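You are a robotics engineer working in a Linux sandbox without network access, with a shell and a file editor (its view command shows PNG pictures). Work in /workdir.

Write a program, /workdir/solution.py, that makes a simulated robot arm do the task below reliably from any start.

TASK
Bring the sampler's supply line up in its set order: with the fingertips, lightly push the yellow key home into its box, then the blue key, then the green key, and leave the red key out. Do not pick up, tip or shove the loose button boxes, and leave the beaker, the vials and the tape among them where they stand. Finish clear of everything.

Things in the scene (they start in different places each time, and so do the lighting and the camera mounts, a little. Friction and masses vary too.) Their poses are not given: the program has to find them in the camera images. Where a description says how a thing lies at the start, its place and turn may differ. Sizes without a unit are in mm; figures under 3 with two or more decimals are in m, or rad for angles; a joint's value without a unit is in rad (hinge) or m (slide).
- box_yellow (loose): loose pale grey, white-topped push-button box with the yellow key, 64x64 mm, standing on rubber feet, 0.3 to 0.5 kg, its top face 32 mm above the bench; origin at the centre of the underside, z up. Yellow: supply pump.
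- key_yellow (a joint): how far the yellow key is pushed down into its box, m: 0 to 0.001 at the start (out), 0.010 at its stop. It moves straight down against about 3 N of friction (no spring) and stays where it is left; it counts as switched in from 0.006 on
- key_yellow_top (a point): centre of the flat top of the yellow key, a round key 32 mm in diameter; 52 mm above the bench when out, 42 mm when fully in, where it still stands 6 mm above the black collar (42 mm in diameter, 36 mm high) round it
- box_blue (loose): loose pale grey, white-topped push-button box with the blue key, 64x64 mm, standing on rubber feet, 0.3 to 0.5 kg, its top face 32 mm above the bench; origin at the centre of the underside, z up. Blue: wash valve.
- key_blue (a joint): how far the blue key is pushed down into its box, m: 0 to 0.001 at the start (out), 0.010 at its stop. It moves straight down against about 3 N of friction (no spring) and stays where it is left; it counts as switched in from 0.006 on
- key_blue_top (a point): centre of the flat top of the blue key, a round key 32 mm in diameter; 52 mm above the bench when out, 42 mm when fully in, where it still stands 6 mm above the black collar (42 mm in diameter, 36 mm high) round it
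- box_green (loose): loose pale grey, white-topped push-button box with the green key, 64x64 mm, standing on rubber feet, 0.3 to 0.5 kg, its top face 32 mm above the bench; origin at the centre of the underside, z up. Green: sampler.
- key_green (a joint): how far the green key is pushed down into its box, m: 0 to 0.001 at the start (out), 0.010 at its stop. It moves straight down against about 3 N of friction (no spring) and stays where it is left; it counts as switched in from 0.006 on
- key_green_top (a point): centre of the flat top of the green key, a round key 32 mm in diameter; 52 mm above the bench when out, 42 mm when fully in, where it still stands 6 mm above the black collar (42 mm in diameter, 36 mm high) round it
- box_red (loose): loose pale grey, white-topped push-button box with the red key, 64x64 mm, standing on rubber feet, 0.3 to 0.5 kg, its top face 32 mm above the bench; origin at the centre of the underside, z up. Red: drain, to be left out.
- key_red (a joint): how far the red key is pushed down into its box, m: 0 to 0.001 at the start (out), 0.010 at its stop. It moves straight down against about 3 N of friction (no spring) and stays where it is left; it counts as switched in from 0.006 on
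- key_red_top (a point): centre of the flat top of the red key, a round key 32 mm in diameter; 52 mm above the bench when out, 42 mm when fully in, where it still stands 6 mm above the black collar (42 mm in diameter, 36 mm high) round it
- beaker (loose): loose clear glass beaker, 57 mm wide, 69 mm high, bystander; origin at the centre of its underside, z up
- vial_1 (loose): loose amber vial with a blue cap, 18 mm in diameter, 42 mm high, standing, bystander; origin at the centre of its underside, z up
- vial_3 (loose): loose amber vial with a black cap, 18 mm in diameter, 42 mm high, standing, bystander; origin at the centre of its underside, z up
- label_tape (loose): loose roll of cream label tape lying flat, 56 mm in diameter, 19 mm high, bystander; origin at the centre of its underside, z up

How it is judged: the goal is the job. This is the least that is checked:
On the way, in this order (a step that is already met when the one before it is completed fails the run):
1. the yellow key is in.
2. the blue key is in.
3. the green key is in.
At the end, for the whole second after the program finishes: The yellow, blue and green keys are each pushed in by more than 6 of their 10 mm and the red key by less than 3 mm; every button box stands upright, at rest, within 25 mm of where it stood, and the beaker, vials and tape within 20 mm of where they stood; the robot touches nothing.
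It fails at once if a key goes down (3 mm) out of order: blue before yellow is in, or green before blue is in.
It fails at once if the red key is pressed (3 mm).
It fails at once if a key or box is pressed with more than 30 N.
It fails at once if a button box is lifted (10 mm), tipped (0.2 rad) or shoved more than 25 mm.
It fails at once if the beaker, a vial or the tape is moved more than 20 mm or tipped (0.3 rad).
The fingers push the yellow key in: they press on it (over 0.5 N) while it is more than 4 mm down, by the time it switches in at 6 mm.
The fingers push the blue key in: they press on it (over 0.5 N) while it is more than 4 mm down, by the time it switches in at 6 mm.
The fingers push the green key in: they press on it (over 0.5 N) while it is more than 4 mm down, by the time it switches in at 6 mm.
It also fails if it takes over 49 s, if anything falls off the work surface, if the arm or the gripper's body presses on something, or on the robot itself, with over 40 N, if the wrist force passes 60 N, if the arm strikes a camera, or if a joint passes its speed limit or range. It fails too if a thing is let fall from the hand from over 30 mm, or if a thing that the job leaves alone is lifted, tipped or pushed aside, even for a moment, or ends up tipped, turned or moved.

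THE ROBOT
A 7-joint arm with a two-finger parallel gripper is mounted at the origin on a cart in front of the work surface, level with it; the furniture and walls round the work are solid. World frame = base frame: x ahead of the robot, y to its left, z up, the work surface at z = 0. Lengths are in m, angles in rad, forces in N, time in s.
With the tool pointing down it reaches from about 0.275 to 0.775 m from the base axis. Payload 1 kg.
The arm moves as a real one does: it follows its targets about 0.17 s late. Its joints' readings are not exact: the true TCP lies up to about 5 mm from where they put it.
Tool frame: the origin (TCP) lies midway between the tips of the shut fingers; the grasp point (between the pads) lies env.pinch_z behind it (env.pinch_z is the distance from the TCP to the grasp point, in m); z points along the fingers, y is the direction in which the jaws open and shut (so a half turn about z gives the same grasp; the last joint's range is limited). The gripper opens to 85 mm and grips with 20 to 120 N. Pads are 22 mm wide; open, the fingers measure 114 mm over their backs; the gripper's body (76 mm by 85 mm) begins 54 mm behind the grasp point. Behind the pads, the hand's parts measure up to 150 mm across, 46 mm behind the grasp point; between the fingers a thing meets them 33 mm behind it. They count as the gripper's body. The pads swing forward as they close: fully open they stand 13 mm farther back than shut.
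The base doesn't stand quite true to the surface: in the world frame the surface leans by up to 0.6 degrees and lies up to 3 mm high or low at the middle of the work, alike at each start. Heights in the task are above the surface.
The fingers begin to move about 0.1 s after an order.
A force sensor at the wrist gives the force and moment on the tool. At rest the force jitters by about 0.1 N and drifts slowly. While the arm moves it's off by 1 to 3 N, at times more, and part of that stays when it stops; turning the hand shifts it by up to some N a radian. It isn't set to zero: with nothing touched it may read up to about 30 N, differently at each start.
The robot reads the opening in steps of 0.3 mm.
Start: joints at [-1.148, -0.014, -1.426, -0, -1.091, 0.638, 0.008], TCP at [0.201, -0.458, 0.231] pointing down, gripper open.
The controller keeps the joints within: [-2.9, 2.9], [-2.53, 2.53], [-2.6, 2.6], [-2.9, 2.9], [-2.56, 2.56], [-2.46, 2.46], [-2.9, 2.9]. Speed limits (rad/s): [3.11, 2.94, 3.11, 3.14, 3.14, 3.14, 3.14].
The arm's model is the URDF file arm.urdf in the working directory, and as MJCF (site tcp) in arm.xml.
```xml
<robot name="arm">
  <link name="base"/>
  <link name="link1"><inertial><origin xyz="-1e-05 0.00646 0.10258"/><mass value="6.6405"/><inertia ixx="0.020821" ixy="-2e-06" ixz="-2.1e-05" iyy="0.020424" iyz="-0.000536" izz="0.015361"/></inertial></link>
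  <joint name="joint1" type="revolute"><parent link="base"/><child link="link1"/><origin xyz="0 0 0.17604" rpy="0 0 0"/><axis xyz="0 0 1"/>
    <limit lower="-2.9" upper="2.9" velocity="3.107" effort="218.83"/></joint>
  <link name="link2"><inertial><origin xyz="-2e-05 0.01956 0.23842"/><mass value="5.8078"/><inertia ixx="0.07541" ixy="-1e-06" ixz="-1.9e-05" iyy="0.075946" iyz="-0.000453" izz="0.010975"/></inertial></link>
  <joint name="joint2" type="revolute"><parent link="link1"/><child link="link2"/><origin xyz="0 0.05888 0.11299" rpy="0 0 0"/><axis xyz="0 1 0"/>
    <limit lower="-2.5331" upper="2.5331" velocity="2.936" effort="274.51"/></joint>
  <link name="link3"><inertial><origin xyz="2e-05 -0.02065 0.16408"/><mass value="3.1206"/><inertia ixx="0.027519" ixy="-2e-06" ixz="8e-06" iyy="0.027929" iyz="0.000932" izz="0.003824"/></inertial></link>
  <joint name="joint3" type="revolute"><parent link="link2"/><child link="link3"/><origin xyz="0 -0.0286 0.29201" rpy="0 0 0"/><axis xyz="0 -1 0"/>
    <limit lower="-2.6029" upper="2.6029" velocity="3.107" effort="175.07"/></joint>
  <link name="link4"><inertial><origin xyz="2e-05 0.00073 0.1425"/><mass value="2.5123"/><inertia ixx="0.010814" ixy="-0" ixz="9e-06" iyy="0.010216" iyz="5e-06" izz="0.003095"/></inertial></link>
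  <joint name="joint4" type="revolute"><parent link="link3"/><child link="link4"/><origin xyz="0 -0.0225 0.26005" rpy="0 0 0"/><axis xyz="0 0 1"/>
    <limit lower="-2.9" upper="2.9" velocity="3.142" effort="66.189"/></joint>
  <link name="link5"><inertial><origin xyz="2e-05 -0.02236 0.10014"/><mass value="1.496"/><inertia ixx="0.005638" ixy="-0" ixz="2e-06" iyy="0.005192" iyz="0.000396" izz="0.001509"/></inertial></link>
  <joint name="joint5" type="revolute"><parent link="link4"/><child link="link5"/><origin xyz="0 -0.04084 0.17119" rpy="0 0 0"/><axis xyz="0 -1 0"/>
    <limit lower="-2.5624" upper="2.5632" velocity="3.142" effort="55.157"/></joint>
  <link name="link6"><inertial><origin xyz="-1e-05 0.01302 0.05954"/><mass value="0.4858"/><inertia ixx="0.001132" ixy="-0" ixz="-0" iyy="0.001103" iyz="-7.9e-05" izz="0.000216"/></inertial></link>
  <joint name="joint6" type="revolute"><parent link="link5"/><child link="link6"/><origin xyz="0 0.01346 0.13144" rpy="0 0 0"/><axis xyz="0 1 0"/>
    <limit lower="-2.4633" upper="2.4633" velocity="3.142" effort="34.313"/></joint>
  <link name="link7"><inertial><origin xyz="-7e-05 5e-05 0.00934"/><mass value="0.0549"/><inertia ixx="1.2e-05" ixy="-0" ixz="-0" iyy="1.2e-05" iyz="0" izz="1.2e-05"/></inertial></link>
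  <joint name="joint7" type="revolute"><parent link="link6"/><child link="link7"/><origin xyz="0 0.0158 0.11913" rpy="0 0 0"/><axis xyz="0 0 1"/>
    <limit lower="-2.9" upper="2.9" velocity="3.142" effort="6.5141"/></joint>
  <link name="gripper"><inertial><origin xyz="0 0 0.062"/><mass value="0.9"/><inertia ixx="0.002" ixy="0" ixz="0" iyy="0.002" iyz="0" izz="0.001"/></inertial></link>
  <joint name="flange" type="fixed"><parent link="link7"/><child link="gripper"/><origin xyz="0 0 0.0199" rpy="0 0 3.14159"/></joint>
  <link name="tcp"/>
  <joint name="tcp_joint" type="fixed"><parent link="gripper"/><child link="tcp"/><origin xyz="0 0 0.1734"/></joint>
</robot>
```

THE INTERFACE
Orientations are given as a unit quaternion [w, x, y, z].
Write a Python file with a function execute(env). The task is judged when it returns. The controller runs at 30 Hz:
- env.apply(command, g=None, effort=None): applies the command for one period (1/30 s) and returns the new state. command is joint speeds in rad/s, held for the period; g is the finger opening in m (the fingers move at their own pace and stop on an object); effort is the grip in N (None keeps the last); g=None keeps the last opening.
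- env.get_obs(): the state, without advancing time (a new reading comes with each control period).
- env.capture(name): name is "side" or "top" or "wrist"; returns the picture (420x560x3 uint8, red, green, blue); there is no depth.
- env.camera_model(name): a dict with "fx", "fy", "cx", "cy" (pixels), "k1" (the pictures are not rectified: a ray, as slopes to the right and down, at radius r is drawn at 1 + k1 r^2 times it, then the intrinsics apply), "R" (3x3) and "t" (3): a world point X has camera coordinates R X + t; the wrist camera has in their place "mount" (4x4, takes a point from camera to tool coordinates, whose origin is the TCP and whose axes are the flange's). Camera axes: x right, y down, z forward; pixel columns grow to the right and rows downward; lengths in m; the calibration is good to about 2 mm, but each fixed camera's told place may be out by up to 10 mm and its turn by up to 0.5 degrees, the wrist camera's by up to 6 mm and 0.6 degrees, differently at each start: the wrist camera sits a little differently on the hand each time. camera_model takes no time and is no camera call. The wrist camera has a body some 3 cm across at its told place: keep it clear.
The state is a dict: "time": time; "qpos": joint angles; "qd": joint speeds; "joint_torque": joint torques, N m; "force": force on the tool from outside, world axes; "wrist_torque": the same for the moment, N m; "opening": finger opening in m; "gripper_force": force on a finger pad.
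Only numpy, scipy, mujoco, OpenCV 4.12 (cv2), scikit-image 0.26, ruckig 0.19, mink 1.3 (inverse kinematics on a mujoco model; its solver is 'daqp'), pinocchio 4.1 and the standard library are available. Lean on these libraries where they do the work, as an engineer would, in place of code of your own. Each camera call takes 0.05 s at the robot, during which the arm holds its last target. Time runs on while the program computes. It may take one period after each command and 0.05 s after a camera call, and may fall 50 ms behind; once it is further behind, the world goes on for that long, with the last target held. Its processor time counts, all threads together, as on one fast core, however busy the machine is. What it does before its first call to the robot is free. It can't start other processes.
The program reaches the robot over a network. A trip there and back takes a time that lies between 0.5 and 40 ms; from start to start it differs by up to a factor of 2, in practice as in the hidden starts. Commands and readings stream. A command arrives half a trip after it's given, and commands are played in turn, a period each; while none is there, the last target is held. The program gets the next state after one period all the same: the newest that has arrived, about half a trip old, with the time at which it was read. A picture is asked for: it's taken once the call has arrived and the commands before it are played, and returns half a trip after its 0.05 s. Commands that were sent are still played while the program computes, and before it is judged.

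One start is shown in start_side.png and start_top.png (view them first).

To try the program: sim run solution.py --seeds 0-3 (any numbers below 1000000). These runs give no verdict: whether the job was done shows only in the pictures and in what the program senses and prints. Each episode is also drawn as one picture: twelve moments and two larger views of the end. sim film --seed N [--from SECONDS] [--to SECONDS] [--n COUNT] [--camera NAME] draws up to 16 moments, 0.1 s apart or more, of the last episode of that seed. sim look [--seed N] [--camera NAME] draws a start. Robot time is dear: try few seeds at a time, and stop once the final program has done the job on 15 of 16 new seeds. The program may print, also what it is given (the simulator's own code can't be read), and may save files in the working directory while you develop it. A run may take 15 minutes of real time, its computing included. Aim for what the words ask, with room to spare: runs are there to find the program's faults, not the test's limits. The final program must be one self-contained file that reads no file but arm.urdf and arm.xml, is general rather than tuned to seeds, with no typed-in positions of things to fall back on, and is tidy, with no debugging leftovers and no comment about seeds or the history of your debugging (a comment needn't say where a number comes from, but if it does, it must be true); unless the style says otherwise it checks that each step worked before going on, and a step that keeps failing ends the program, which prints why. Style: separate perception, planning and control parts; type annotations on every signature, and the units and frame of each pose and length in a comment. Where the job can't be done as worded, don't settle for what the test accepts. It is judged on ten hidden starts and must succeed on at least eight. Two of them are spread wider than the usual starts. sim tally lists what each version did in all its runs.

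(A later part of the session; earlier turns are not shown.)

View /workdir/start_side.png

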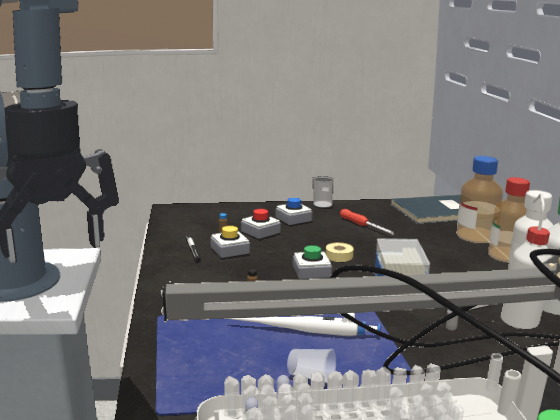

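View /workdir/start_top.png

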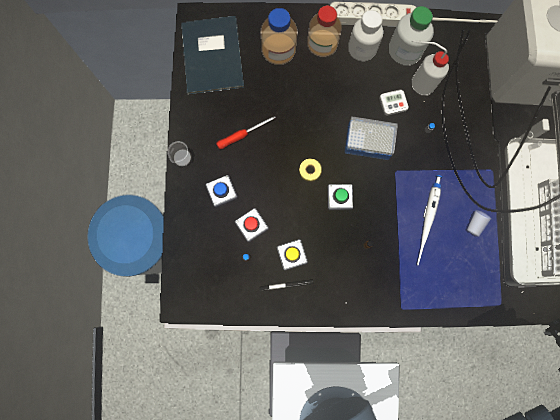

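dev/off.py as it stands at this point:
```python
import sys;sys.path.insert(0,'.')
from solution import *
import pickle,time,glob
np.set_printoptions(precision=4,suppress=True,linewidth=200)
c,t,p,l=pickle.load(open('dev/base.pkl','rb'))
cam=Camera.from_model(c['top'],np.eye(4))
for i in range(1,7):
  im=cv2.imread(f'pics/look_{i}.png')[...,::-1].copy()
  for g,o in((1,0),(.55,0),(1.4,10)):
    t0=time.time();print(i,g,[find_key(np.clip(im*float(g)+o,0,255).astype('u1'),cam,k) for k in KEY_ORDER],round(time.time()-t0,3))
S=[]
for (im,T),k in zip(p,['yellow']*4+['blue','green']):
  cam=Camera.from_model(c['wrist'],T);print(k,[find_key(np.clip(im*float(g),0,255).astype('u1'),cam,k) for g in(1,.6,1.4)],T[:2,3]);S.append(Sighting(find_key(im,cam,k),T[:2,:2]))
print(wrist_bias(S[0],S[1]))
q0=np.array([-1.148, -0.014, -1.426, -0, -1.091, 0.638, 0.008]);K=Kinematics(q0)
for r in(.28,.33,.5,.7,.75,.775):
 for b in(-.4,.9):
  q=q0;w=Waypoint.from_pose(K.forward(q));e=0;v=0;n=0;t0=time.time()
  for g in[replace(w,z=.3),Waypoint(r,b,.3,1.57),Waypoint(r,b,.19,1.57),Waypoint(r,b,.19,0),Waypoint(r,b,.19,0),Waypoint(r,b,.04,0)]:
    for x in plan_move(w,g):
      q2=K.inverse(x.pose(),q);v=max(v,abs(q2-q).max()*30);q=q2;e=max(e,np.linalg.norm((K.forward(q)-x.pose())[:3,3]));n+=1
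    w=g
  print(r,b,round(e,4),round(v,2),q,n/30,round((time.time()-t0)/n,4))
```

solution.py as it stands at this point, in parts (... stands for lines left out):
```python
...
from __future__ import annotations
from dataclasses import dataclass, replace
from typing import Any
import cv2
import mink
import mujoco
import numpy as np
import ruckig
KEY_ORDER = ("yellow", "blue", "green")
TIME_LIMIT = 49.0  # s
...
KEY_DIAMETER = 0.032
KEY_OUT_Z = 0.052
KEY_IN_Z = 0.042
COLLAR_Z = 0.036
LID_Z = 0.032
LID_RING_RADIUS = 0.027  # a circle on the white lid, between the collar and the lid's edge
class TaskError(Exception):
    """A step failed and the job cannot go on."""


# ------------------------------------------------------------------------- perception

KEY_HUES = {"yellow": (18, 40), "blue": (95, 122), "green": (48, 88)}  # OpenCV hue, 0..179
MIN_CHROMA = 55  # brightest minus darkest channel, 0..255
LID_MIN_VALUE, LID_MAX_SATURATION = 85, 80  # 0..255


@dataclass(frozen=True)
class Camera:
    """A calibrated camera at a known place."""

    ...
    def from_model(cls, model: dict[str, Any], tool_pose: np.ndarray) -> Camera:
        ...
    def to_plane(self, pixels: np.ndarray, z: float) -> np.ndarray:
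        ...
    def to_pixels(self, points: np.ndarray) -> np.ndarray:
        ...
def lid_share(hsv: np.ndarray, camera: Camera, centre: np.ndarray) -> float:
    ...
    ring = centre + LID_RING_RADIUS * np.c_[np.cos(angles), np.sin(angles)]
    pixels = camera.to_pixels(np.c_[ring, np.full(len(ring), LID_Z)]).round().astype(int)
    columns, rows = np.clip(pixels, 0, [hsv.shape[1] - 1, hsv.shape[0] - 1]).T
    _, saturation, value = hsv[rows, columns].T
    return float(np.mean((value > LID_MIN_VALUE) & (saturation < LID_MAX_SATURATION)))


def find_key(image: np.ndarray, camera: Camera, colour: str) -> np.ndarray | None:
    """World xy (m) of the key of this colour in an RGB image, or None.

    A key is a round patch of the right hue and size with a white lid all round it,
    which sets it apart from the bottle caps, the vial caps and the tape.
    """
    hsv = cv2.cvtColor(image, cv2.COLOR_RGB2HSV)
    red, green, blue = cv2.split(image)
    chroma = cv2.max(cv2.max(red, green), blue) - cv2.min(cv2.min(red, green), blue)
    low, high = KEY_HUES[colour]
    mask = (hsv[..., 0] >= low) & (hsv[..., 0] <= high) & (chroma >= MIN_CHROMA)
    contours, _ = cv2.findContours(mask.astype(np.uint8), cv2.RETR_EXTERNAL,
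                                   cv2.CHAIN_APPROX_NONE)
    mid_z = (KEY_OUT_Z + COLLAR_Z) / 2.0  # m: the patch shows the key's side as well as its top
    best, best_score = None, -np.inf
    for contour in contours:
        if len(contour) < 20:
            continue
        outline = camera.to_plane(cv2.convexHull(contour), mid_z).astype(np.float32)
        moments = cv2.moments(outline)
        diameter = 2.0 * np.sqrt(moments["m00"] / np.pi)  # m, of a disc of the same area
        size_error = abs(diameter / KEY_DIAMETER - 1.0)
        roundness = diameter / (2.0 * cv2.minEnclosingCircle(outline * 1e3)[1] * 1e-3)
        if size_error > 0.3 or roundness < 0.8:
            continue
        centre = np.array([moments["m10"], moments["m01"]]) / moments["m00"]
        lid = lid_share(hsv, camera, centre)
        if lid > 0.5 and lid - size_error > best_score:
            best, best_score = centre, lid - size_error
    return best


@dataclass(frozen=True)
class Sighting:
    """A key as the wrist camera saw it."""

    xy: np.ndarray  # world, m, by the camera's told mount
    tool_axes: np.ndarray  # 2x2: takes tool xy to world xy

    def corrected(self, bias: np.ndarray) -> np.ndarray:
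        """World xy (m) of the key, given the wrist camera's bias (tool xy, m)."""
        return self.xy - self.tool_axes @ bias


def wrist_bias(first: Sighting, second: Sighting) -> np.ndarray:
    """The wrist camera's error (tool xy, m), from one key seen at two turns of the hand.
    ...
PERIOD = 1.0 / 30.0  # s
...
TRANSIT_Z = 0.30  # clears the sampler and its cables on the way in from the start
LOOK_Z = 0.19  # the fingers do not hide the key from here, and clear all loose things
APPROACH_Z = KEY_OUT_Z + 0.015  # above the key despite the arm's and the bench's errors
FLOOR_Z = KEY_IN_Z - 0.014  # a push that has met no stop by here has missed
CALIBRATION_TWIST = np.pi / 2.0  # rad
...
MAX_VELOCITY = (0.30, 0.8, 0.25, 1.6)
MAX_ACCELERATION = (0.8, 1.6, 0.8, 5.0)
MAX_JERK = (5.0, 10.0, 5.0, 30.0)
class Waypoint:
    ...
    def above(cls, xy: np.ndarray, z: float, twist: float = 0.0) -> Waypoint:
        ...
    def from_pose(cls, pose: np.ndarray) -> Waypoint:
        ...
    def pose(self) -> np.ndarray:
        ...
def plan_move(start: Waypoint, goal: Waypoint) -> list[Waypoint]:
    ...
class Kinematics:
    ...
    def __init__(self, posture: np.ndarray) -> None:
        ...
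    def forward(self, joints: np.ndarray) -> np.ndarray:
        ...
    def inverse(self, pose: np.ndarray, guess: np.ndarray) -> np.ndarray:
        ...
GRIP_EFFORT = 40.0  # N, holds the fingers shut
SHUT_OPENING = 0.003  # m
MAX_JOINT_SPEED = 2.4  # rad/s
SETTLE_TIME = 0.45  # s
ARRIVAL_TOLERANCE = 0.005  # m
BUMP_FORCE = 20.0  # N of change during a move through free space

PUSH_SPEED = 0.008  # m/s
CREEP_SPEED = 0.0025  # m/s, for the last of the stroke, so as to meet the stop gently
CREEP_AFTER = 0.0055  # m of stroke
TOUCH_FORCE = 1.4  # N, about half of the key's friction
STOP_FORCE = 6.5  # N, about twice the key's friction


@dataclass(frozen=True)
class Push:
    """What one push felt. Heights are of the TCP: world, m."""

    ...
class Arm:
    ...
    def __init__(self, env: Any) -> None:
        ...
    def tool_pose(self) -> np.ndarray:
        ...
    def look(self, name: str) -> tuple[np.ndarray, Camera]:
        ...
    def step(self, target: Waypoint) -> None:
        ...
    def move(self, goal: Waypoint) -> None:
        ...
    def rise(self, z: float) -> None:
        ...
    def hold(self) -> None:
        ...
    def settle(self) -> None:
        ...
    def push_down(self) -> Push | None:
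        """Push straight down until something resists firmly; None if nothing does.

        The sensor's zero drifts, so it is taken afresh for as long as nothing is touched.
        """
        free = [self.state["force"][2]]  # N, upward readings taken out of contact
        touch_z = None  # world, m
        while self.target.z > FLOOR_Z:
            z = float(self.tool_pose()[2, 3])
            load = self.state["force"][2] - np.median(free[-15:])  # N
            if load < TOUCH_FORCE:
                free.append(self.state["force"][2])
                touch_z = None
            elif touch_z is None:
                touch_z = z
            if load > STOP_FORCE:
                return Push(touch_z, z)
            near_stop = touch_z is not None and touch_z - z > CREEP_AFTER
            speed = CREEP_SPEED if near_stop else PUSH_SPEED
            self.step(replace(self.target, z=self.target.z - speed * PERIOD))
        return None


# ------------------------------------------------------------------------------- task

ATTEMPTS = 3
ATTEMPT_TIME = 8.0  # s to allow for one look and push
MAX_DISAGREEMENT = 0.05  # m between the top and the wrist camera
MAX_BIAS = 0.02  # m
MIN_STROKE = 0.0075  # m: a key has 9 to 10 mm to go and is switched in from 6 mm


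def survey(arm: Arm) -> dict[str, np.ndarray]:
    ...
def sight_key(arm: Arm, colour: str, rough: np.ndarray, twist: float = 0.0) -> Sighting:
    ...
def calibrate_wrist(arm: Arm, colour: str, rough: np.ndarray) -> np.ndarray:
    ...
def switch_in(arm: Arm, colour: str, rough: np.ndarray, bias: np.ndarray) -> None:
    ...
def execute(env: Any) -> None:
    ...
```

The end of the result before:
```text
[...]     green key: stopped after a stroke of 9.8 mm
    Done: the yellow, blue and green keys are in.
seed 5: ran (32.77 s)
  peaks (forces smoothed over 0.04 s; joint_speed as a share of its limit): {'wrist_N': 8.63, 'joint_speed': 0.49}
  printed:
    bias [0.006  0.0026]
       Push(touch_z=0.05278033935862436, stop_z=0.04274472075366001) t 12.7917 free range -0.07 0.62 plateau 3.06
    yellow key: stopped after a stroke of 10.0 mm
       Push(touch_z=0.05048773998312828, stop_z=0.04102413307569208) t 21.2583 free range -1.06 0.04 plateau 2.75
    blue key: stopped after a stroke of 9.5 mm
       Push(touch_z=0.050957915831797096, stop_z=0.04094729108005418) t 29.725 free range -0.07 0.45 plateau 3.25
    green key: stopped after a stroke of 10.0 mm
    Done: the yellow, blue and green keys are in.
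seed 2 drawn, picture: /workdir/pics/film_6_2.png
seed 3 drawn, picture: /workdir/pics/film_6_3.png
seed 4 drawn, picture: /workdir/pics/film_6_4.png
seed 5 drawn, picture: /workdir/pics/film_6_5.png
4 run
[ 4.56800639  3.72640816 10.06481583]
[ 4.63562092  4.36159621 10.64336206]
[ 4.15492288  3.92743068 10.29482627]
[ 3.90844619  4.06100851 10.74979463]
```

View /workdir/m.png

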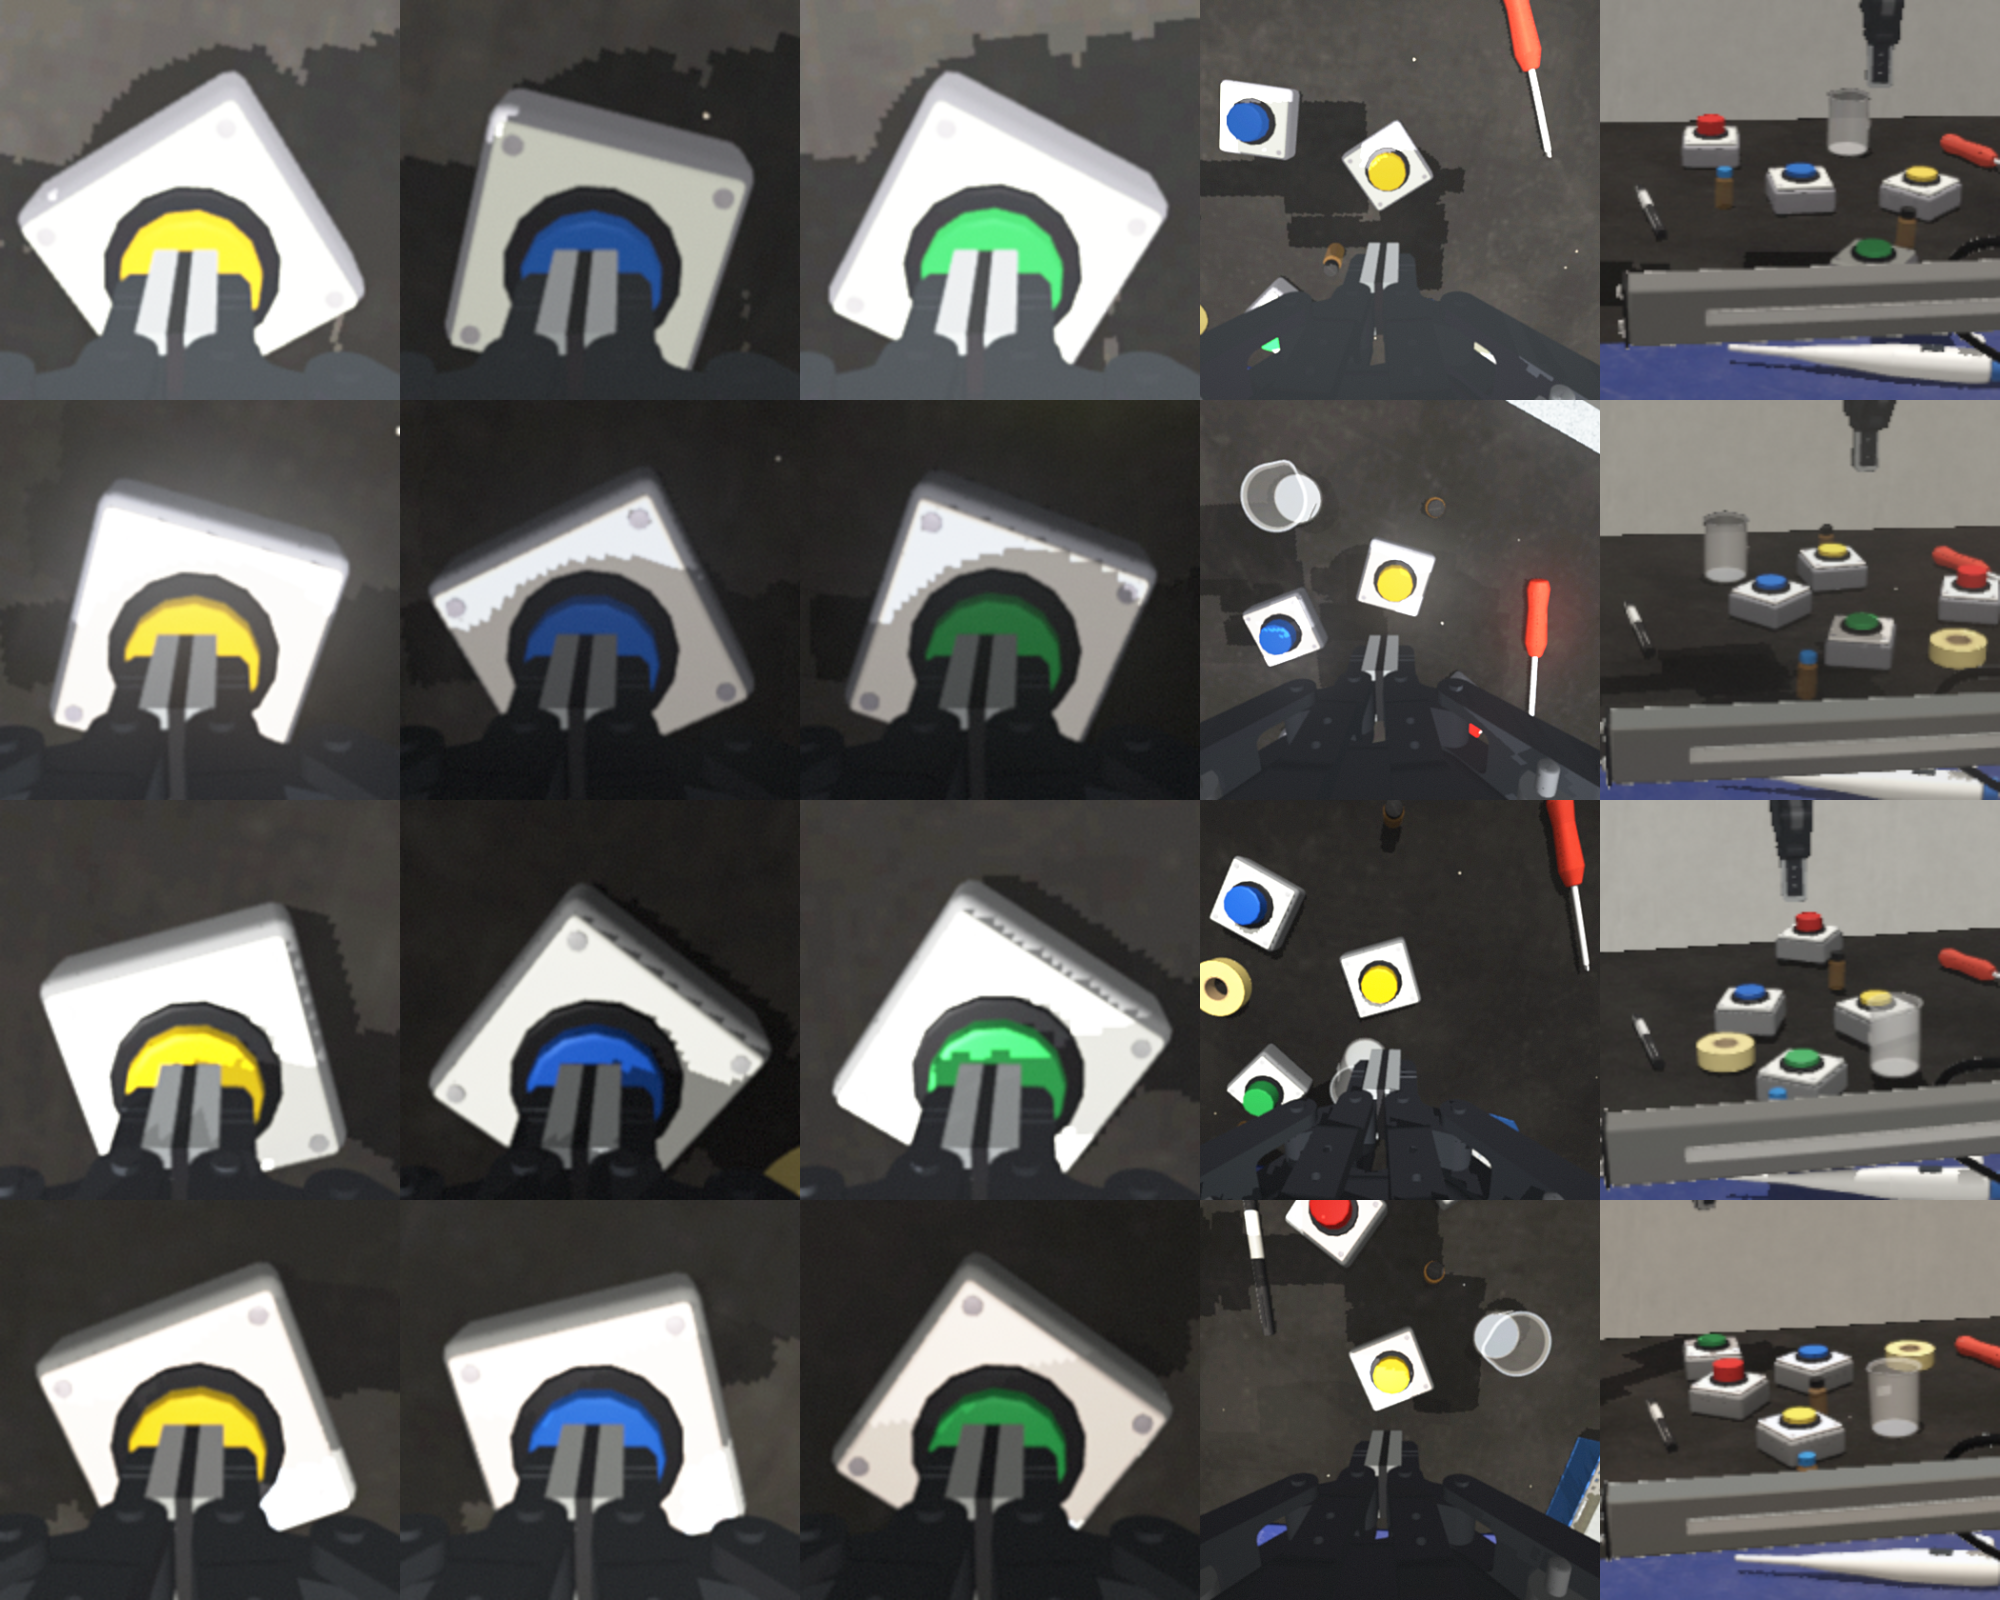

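```bash
cd /workdir; cat > dev/marg.py <<'E'
import sys;sys.path.insert(0,'.')
from solution import *
import pickle,glob
c=pickle.load(open('dev/base.pkl','rb'))[0]
T=Waypoint(.5,0,.19).pose();cam=Camera.from_model(c['wrist'],T);top=Camera.from_model(c['top'],T)
for f in glob.glob('dev/r_*.pkl'):
  l,p=pickle.load(open(f,'rb'))
  L=[(i,cam,k) for (n,i),k in zip([x for x in p if x[0]=='wrist'],['yellow']*3+['blue','green'])]+[(p[0][1],top,k) for k in KEY_ORDER]
  for im,cm,k in L:
    r=find_key(im,cm,k);o=[]
    for g in(.4,.5,.65,.8,1.3,1.7,2.2):
      x=find_key(np.clip(im*g,0,255).astype('u1'),cm,k);o.append('  - ' if x is None else '%4.1f'%(1e3*np.linalg.norm(x-r)))
    print(k[0],*o,end=' | ')
  print()
E
python3 dev/marg.py; python3 - <<'E'
s=open('solution.py').read()
def R(a,b):
    global s
    assert s.count(a)==1,a
    s=s.replace(a,b)
R('MIN_CHROMA = 55  # brightest minus darkest channel, 0..255\nLID_MIN_VALUE, LID_MAX_SATURATION = 85, 80',
  'CHROMA_LEVELS = (55, 32, 95)  # brightest minus darkest channel: plain light, shade, glare\nLID_MIN_VALUE, LID_MAX_SATURATION = 75, 80')
a=s.index('def find_key');b=s.index('    contours, _ = cv2.find')
s=s[:a]+'''def best_key_patch(mask: np.ndarray, hsv: np.ndarray, camera: Camera) -> np.ndarray | None:
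    """World xy (m) of the most key-like patch of a mask, or None if none is like a key.

    A key is a round patch of the right size with a white lid all round it, which sets
    it apart from the bottle caps, the vial caps and the tape.
    """
'''+s[b:]
R('''    return best

''','''    return best


def find_key(image: np.ndarray, camera: Camera, colour: str) -> np.ndarray | None:
    """World xy (m) of the key of this colour in an RGB image, or None."""
    hsv = cv2.cvtColor(image, cv2.COLOR_RGB2HSV)
    red, green, blue = cv2.split(image)
    chroma = cv2.max(cv2.max(red, green), blue) - cv2.min(cv2.min(red, green), blue)
    low, high = KEY_HUES[colour]
    right_hue = (hsv[..., 0] >= low) & (hsv[..., 0] <= high)
    for level in CHROMA_LEVELS:
        xy = best_key_patch(right_hue & (chroma >= level), hsv, camera)
        if xy is not None:
            return xy
    return None

''')
R("STOP_FORCE = 6.5","RELEASE_FORCE = 0.7  # N: a touch lasts until the load falls below this\nSTOP_FORCE = 6.5")
R("if load < TOUCH_FORCE:","if load < (TOUCH_FORCE if touch_z is None else RELEASE_FORCE):")
R("ATTEMPT_TIME = 8.0","ATTEMPT_TIME = 10.0")
open('solution.py','w').write(s)
E
echo; python3 dev/marg.py
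```

```text
y  0.6  0.3  0.3  0.1  0.1  0.3  0.4 | y  0.4  0.3  0.2  0.1  0.1  0.1  0.4 | y  0.4  0.3  0.1  0.1  0.2  0.1  0.4 | b   -    -   0.3  0.3  0.1  0.1  0.3 | g   -    -    -   0.2  0.2  0.3  0.5 | y  0.5  0.1  0.3  0.0  0.0  0.1  0.3 | b  1.1  0.4  0.1  0.1  0.1  0.3  1.2 | g  1.0  0.8  0.3  0.1  0.1  0.4  0.4 | 
y  0.3  0.1  0.1  0.0  0.0  0.2  0.5 | y  0.6  0.2  0.2  0.1  0.4  0.5  0.7 | y  0.6  0.2  0.2  0.1  0.4  0.6  0.7 | b  1.3  0.9  0.5  0.2  0.2  0.6  2.0 | g   -   0.7  0.4  0.3  0.7  1.0  1.3 | y  0.7  0.3  0.2  0.3  0.1  0.3  0.1 | b  0.7  0.6  0.1  0.2  0.5  0.6  0.7 | g  0.9  0.6  0.8  0.7  0.6  0.5  0.7 | 
y  0.1  0.1  0.1  0.1  0.1  0.3  0.5 | y   -   0.2  0.2  0.0  0.1  0.4  0.4 | y   -   0.2  0.2  0.0  0.2  0.3  0.5 | b   -    -   0.3  0.1  0.1  0.1  0.2 | g   -    -    -   0.1  0.2  0.2  0.2 | y  0.2  0.5  0.4  0.1  0.1  0.5  0.6 | b  0.2  0.1  0.3  0.4  0.1  0.1   -  | g  1.2  1.3  0.5  0.4  0.2  0.2  0.2 | 
y  0.5  0.2  0.1  0.1  0.3  0.5  0.8 | y  0.7  0.3  0.1  0.1  0.2  0.4  0.7 | y  0.7  0.3  0.1  0.1  0.2  0.5  0.7 | b  0.6  0.4  0.2  0.1  0.2  0.3  0.4 | g   -   0.8  0.6  0.3  0.2  0.4  0.6 | y  0.5  0.6  0.6  0.0  0.1  0.1  0.1 | b  0.1  0.3  0.1  0.1  0.4  2.1   -  | g  0.3  0.2  0.2  0.0  0.1  0.2   -  | 

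y  0.6  0.3  0.3  0.1  0.1  0.3  0.4 | y  0.4  0.3  0.2  0.1  0.1  0.1  0.4 | y  0.4  0.3  0.1  0.1  0.2  0.1  0.4 | b  0.3  0.1  0.3  0.3  0.1  0.1  0.3 | g   -   0.2  0.2  0.2  0.2  0.3  0.5 | y  0.5  0.1  0.3  0.0  0.0  0.1  0.3 | b  1.1  0.4  0.1  0.1  0.1  0.3  1.2 | g  1.0  0.8  0.3  0.1  0.1  0.4  0.4 | 
y  0.3  0.1  0.1  0.0  0.0  0.2  0.5 | y  0.6  0.2  0.2  0.1  0.4  0.5  0.7 | y  0.6  0.2  0.2  0.1  0.4  0.6  0.7 | b  1.3  0.9  0.5  0.2  0.2  0.6  2.0 | g  0.4  0.7  0.4  0.3  0.7  1.0  1.3 | y  0.7  0.3  0.2  0.3  0.1  0.3  0.1 | b  0.7  0.6  0.1  0.2  0.5  0.6  0.7 | g  0.9  0.6  0.8  0.7  0.6  0.5  0.7 | 
y  0.1  0.1  0.1  0.1  0.1  0.3  0.5 | y   -   0.2  0.2  0.0  0.1  0.4  0.4 | y   -   0.2  0.2  0.0  0.2  0.3  0.5 | b   -   0.1  0.3  0.1  0.1  0.1  0.2 | g   -   0.2  0.1  0.1  0.2  0.2  0.2 | y  0.2  0.5  0.4  0.1  0.1  0.5  0.6 | b  0.2  0.1  0.3  0.4  0.1  0.1  4.1 | g  1.2  1.3  0.5  0.4  0.2  0.2  0.2 | 
y  0.5  0.2  0.1  0.1  0.3  0.5  0.8 | y  0.7  0.3  0.1  0.1  0.2  0.4  0.7 | y  0.7  0.3  0.1  0.1  0.2  0.5  0.7 | b  0.6  0.4  0.2  0.1  0.2  0.3  0.4 | g  0.5  0.8  0.6  0.3  0.2  0.4  0.6 | y  0.5  0.6  0.6  0.0  0.1  0.1  0.1 | b  0.1  0.3  0.1  0.1  0.4  2.1   -  | g  0.3  0.2  0.2  0.0  0.1  0.2  0.2 |
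```

```bash
cd /workdir; sim run solution.py --seeds 100-107
```

```text
seed 100: ran (32.54 s)
  peaks (forces smoothed over 0.04 s; joint_speed as a share of its limit): {'wrist_N': 8.36, 'joint_speed': 0.49}
  printed:
    yellow key: stopped after a stroke of 9.4 mm
    blue key: stopped after a stroke of 10.3 mm
    green key: stopped after a stroke of 9.9 mm
    Done: the yellow, blue and green keys are in.
seed 101: ran (32.51 s)
  peaks (forces smoothed over 0.04 s; joint_speed as a share of its limit): {'wrist_N': 8.25, 'joint_speed': 0.49}
  printed:
    yellow key: stopped after a stroke of 10.0 mm
    blue key: stopped after a stroke of 9.8 mm
    green key: stopped after a stroke of 9.4 mm
    Done: the yellow, blue and green keys are in.
seed 102: ran (33.45 s)
  peaks (forces smoothed over 0.04 s; joint_speed as a share of its limit): {'wrist_N': 8.26, 'joint_speed': 0.49}
  printed:
    yellow key: stopped after a stroke of 10.1 mm
    blue key: stopped after a stroke of 9.5 mm
    green key: stopped after a stroke of 10.2 mm
    Done: the yellow, blue and green keys are in.
seed 103: ran (33.15 s)
  peaks (forces smoothed over 0.04 s; joint_speed as a share of its limit): {'wrist_N': 8.48, 'joint_speed': 0.49}
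  printed:
    yellow key: stopped after a stroke of 10.2 mm
    blue key: stopped after a stroke of 10.3 mm
    green key: stopped after a stroke of 9.7 mm
    Done: the yellow, blue and green keys are in.
seed 104: ran (32.86 s)
  peaks (forces smoothed over 0.04 s; joint_speed as a share of its limit): {'wrist_N': 7.82, 'joint_speed': 0.49}
  printed:
    yellow key: stopped after a stroke of 9.9 mm
    blue key: stopped after a stroke of 9.7 mm
    green key: stopped after a stroke of 9.5 mm
    Done: the yellow, blue and green keys are in.
seed 105: ran (33.24 s)
  peaks (forces smoothed over 0.04 s; joint_speed as a share of its limit): {'wrist_N': 8.49, 'joint_speed': 0.49}
  printed:
    yellow key: stopped after a stroke of 9.6 mm
    blue key: stopped after a stroke of 9.9 mm
    green key: stopped after a stroke of 9.7 mm
    Done: the yellow, blue and green keys are in.
seed 106: ran (32.53 s)
  peaks (forces smoothed over 0.04 s; joint_speed as a share of its limit): {'wrist_N': 8.39, 'joint_speed': 0.49}
  printed:
    yellow key: stopped after a stroke of 9.4 mm
    blue key: stopped after a stroke of 9.5 mm
    green key: stopped after a stroke of 10.0 mm
    Done: the yellow, blue and green keys are in.
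seed 107: ran (33.02 s)
  peaks (forces smoothed over 0.04 s; joint_speed as a share of its limit): {'wrist_N': 8.12, 'joint_speed': 0.49}
  printed:
    yellow key: stopped after a stroke of 9.8 mm
    blue key: stopped after a stroke of 9.3 mm
    green key: stopped after a stroke of 9.9 mm
    Done: the yellow, blue and green keys are in.
seed 100 drawn, picture: /workdir/pics/film_14_100.png
seed 101 drawn, picture: /workdir/pics/film_14_101.png
seed 102 drawn, picture: /workdir/pics/film_14_102.png
seed 103 drawn, picture: /workdir/pics/film_14_103.png
seed 104 drawn, picture: /workdir/pics/film_14_104.png
seed 105 drawn, picture: /workdir/pics/film_14_105.png
seed 106 drawn, picture: /workdir/pics/film_14_106.png
seed 107 drawn, picture: /workdir/pics/film_14_107.png
8 run
```

View /workdir/pics/film_14_102.png

```bash
cd /workdir; sim run solution.py --seeds 108-115 | grep -v drawn; sim tally; ls pics | tail -20
```

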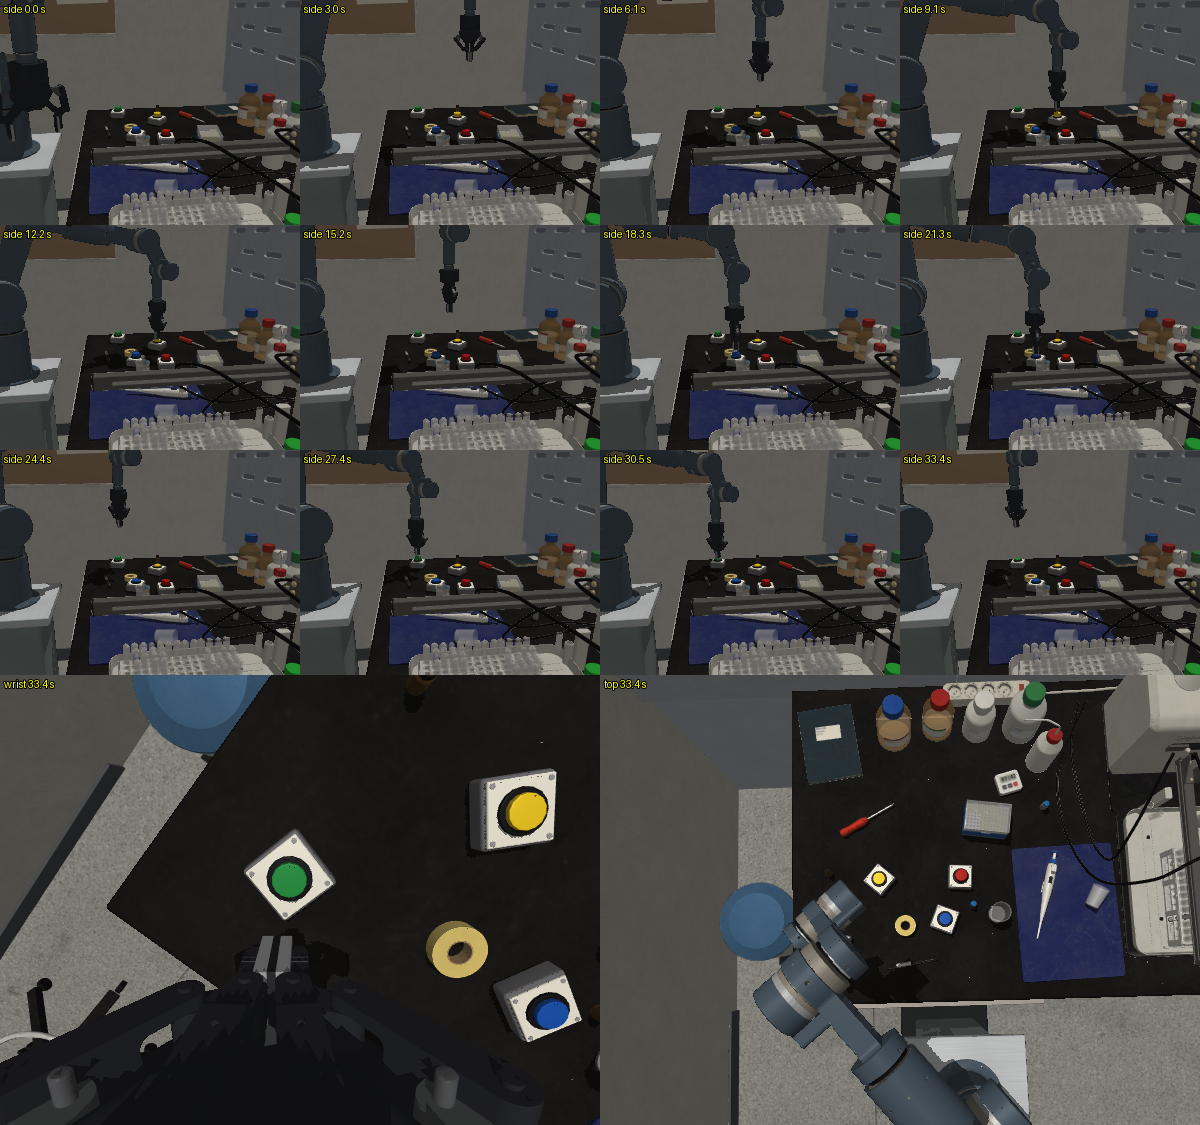

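```text
seed 108: ran (32.88 s)
  peaks (forces smoothed over 0.04 s; joint_speed as a share of its limit): {'wrist_N': 8.08, 'joint_speed': 0.49}
  printed:
    yellow key: stopped after a stroke of 9.5 mm
    blue key: stopped after a stroke of 9.5 mm
    green key: stopped after a stroke of 10.0 mm
    Done: the yellow, blue and green keys are in.
seed 109: ran (33.65 s)
  peaks (forces smoothed over 0.04 s; joint_speed as a share of its limit): {'wrist_N': 7.9, 'joint_speed': 0.49}
  printed:
    yellow key: stopped after a stroke of 10.3 mm
    blue key: stopped after a stroke of 9.4 mm
    green key: stopped after a stroke of 9.9 mm
    Done: the yellow, blue and green keys are in.
seed 110: ran (33.15 s)
  peaks (forces smoothed over 0.04 s; joint_speed as a share of its limit): {'wrist_N': 8.04, 'joint_speed': 0.49}
  printed:
    yellow key: stopped after a stroke of 10.0 mm
    blue key: stopped after a stroke of 10.0 mm
    green key: stopped after a stroke of 9.7 mm
    Done: the yellow, blue and green keys are in.
seed 111: ran (32.72 s)
  peaks (forces smoothed over 0.04 s; joint_speed as a share of its limit): {'wrist_N': 8.14, 'joint_speed': 0.49}
  printed:
    yellow key: stopped after a stroke of 10.1 mm
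    blue key: stopped after a stroke of 9.9 mm
    green key: stopped after a stroke of 9.8 mm
    Done: the yellow, blue and green keys are in.
seed 112: ran (33.38 s)
  peaks (forces smoothed over 0.04 s; joint_speed as a share of its limit): {'wrist_N': 8.35, 'joint_speed': 0.49}
  printed:
    yellow key: stopped after a stroke of 10.1 mm
    blue key: stopped after a stroke of 10.2 mm
    green key: stopped after a stroke of 9.6 mm
    Done: the yellow, blue and green keys are in.
seed 113: ran (33.51 s)
  peaks (forces smoothed over 0.04 s; joint_speed as a share of its limit): {'wrist_N': 8.03, 'joint_speed': 0.49}
  printed:
    yellow key: stopped after a stroke of 9.3 mm
    blue key: stopped after a stroke of 9.6 mm
    green key: stopped after a stroke of 9.3 mm
    Done: the yellow, blue and green keys are in.
seed 114: ran (33.47 s)
  peaks (forces smoothed over 0.04 s; joint_speed as a share of its limit): {'wrist_N': 8.31, 'joint_speed': 0.49}
  printed:
    yellow key: stopped after a stroke of 9.8 mm
    blue key: stopped after a stroke of 10.3 mm
    green key: stopped after a stroke of 9.6 mm
    Done: the yellow, blue and green keys are in.
seed 115: ran (32.68 s)
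  peaks (forces smoothed over 0.04 s; joint_speed as a share of its limit): {'wrist_N': 7.98, 'joint_speed': 0.49}
  printed:
    yellow key: stopped after a stroke of 10.1 mm
    blue key: stopped after a stroke of 9.9 mm
    green key: stopped after a stroke of 9.9 mm
    Done: the yellow, blue and green keys are in.
8 run
version 1, dev/probe.py: 1 runs, on seeds 1; peak wrist force 0 N, highest fall 0 mm, largest shift of a thing to be left alone 0 mm
version 2, dev/base.py: 1 runs, on seeds 1; peak wrist force 11 N, highest fall 0 mm, largest shift of a thing to be left alone 0 mm
version 3, dev/w.py: 4 runs, on seeds 2-5; peak wrist force 9 N, highest fall 0 mm, largest shift of a thing to be left alone 0 mm
version 4, solution.py as it stands: 16 runs, on seeds 100-115; peak wrist force 8 N, highest fall 0 mm, largest shift of a thing to be left alone 0 mm
film_22_108.png
film_22_109.png
film_22_110.png
film_22_111.png
film_22_112.png
film_22_113.png
film_22_114.png
film_22_115.png
film_2_1.png
film_6_2.png
film_6_3.png
film_6_4.png
film_6_5.png
look_1.png
look_2.png
look_3.png
look_4.png
look_5.png
look_6.png
look_7.png
```

```bash
cd /workdir; python3 -c "
import cv2,glob,numpy as np
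F=sorted(glob.glob('pics/film_*_1[01][0-9].png'),key=lambda f:f[-7:]);T=[]
for f in F:
  i=cv2.imread(f);a=i[90:160,90:210];b=i[540:610,990:1110]
  t=cv2.resize(np.vstack([a,b]),None,fx=4,fy=4,interpolation=cv2.INTER_CUBIC);t=cv2.convertScaleAbs(t,alpha=1.4);cv2.putText(t,f[-7:-4],(5,20),0,.7,(0,255,255),2);T.append(t)
cv2.imwrite('m.png',np.vstack([np.hstack(T[k:k+4]) for k in range(0,16,4)]))"; sed -n 78,130p solution.py; rm -rf __pycache__
```

View /workdir/m.png

```text
        return pixels.reshape(-1, 2)


def lid_share(hsv: np.ndarray, camera: Camera, centre: np.ndarray) -> float:
    """Share of a ring round centre (world xy, m) that looks like a box's white lid."""
    angles = np.linspace(0.0, 2.0 * np.pi, 32, endpoint=False)
    ring = centre + LID_RING_RADIUS * np.c_[np.cos(angles), np.sin(angles)]
    pixels = camera.to_pixels(np.c_[ring, np.full(len(ring), LID_Z)]).round().astype(int)
    columns, rows = np.clip(pixels, 0, [hsv.shape[1] - 1, hsv.shape[0] - 1]).T
    _, saturation, value = hsv[rows, columns].T
    return float(np.mean((value > LID_MIN_VALUE) & (saturation < LID_MAX_SATURATION)))


def best_key_patch(mask: np.ndarray, hsv: np.ndarray, camera: Camera) -> np.ndarray | None:
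    """World xy (m) of the most key-like patch of a mask, or None if none is like a key.

    A key is a round patch of the right size with a white lid all round it, which sets
    it apart from the bottle caps, the vial caps and the tape.
    """
    contours, _ = cv2.findContours(mask.astype(np.uint8), cv2.RETR_EXTERNAL,
                                   cv2.CHAIN_APPROX_NONE)
    mid_z = (KEY_OUT_Z + COLLAR_Z) / 2.0  # m: the patch shows the key's side as well as its top
    best, best_score = None, -np.inf
    for contour in contours:
        if len(contour) < 20:
            continue
        outline = camera.to_plane(cv2.convexHull(contour), mid_z).astype(np.float32)
        moments = cv2.moments(outline)
        diameter = 2.0 * np.sqrt(moments["m00"] / np.pi)  # m, of a disc of the same area
        size_error = abs(diameter / KEY_DIAMETER - 1.0)
        roundness = diameter / (2.0 * cv2.minEnclosingCircle(outline * 1e3)[1] * 1e-3)
        if size_error > 0.3 or roundness < 0.8:
            continue
        centre = np.array([moments["m10"], moments["m01"]]) / moments["m00"]
        lid = lid_share(hsv, camera, centre)
        if lid > 0.5 and lid - size_error > best_score:
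            best, best_score = centre, lid - size_error
    return best


def find_key(image: np.ndarray, camera: Camera, colour: str) -> np.ndarray | None:
    """World xy (m) of the key of this colour in an RGB image, or None."""
    hsv = cv2.cvtColor(image, cv2.COLOR_RGB2HSV)
    red, green, blue = cv2.split(image)
    chroma = cv2.max(cv2.max(red, green), blue) - cv2.min(cv2.min(red, green), blue)
    low, high = KEY_HUES[colour]
    right_hue = (hsv[..., 0] >= low) & (hsv[..., 0] <= high)
    for level in CHROMA_LEVELS:
        xy = best_key_patch(right_hue & (chroma >= level), hsv, camera)
        if xy is not None:
            return xy
    return None
```

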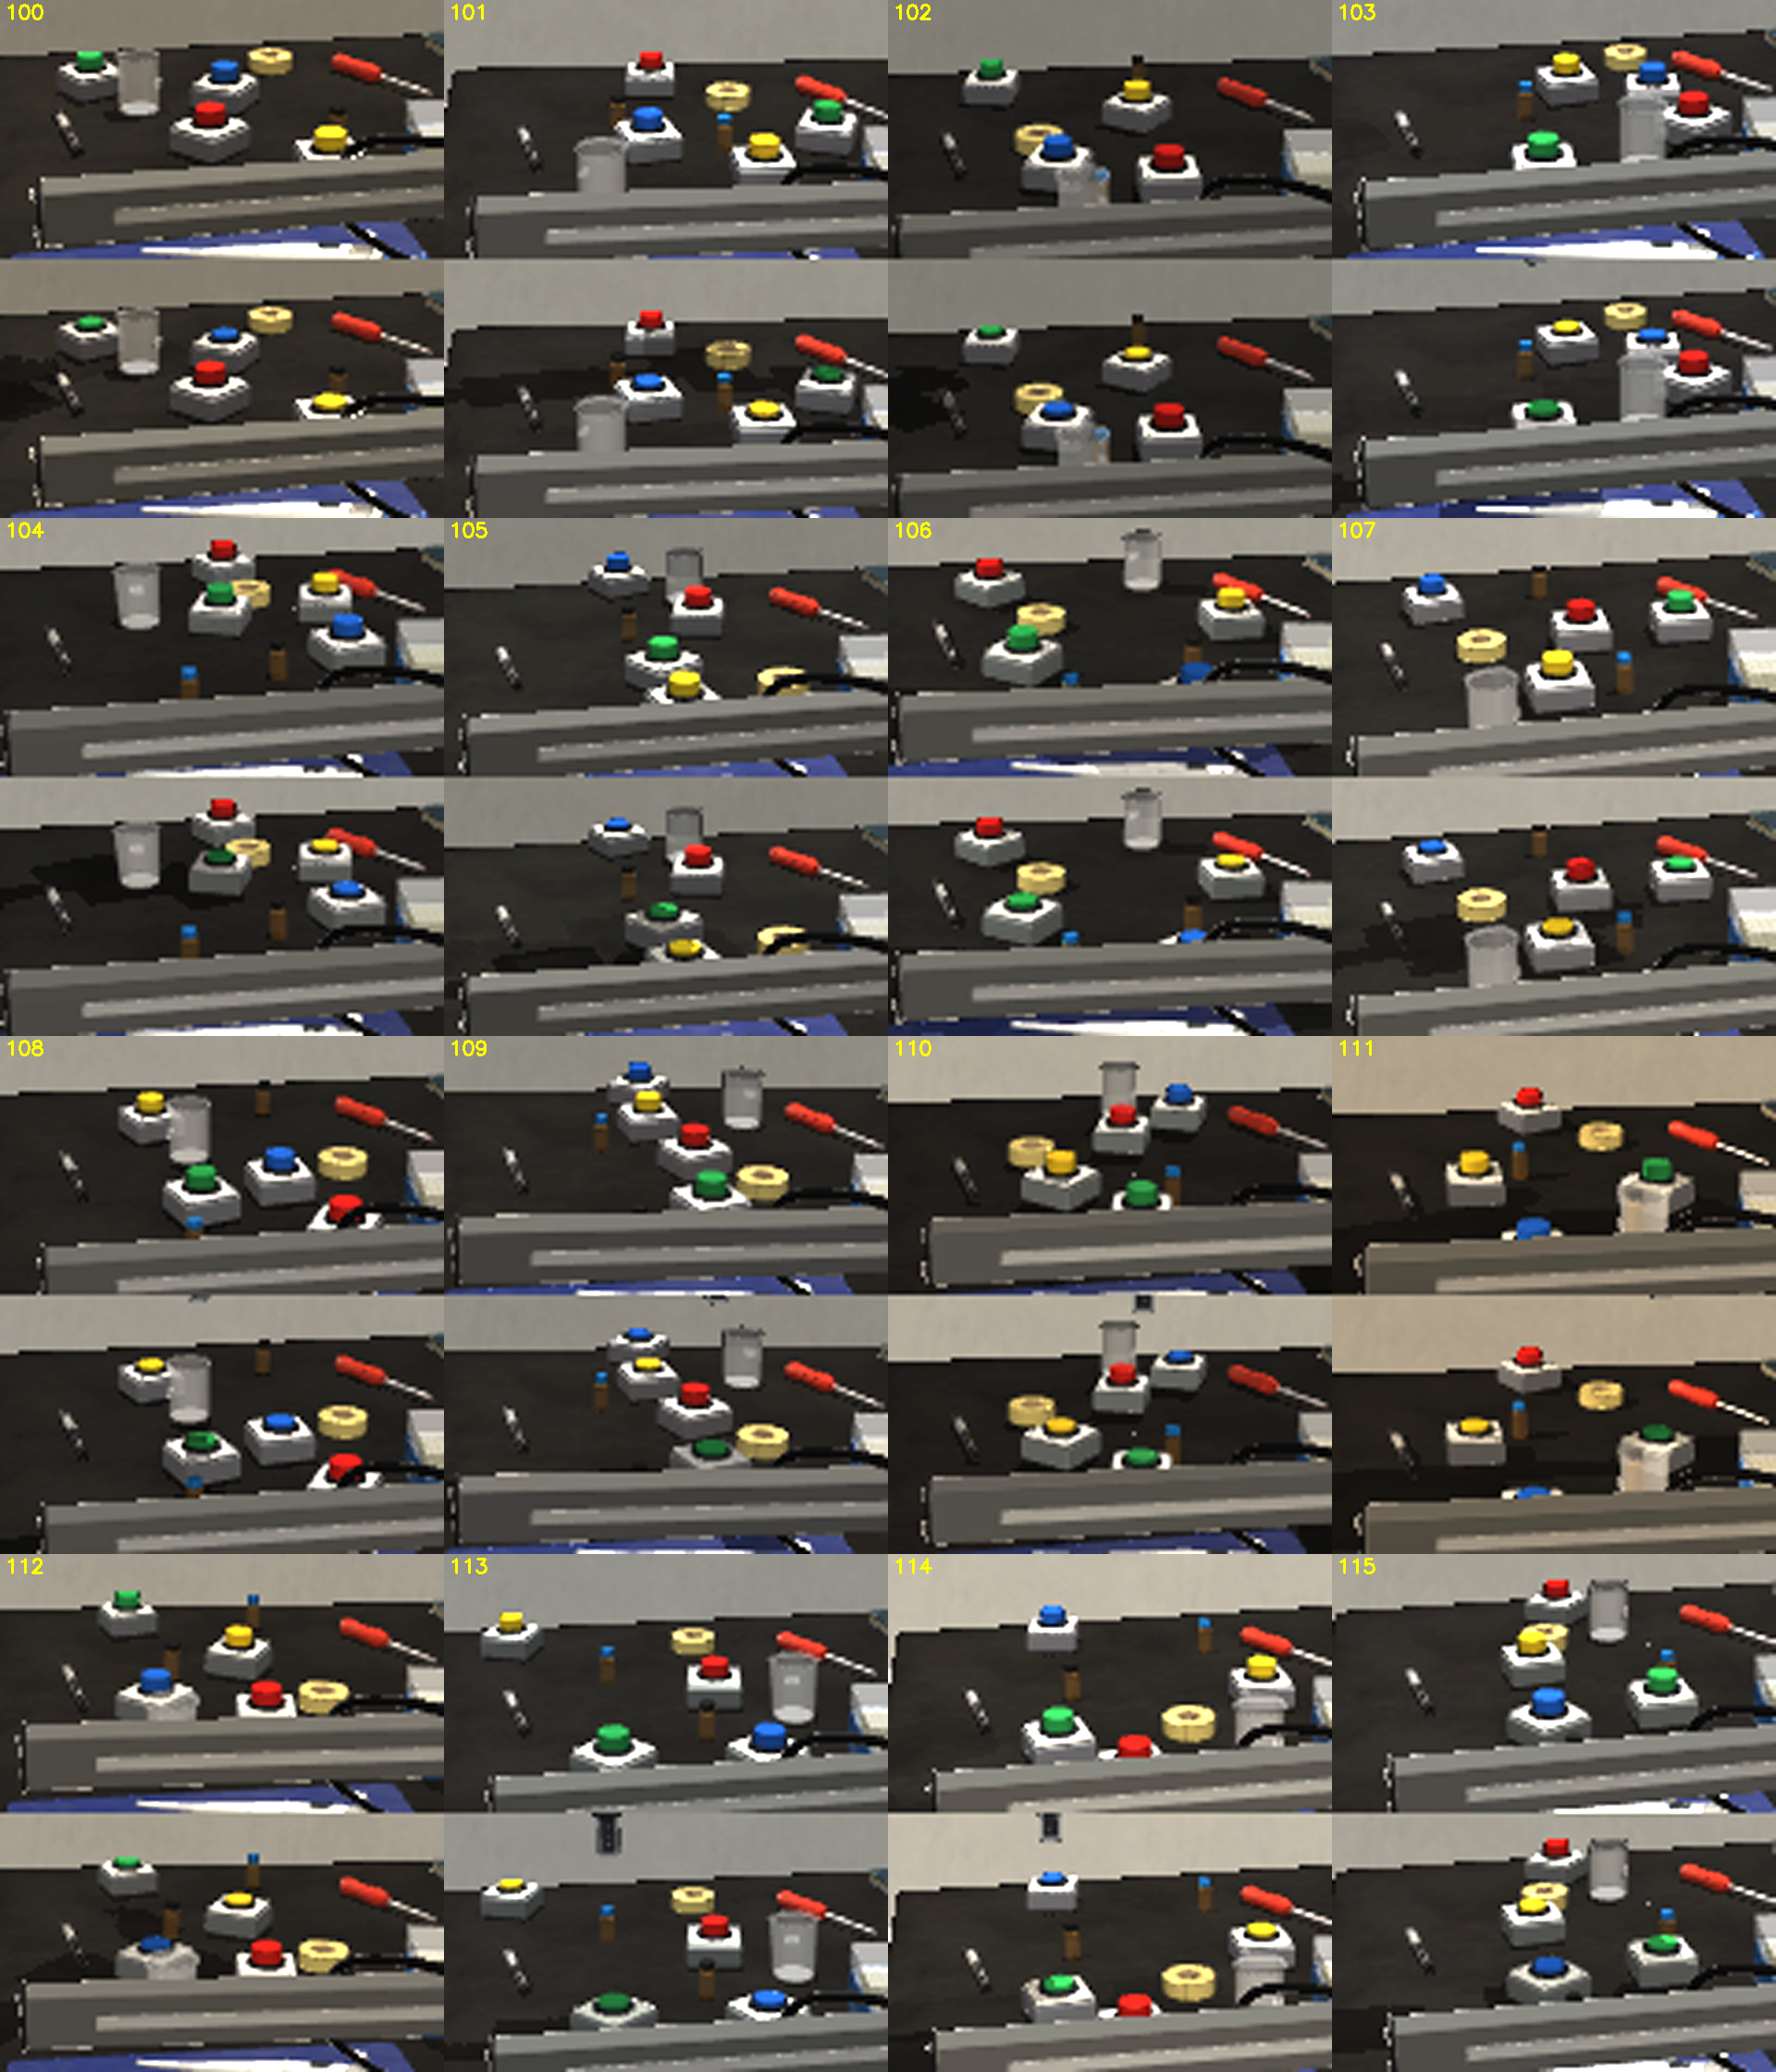

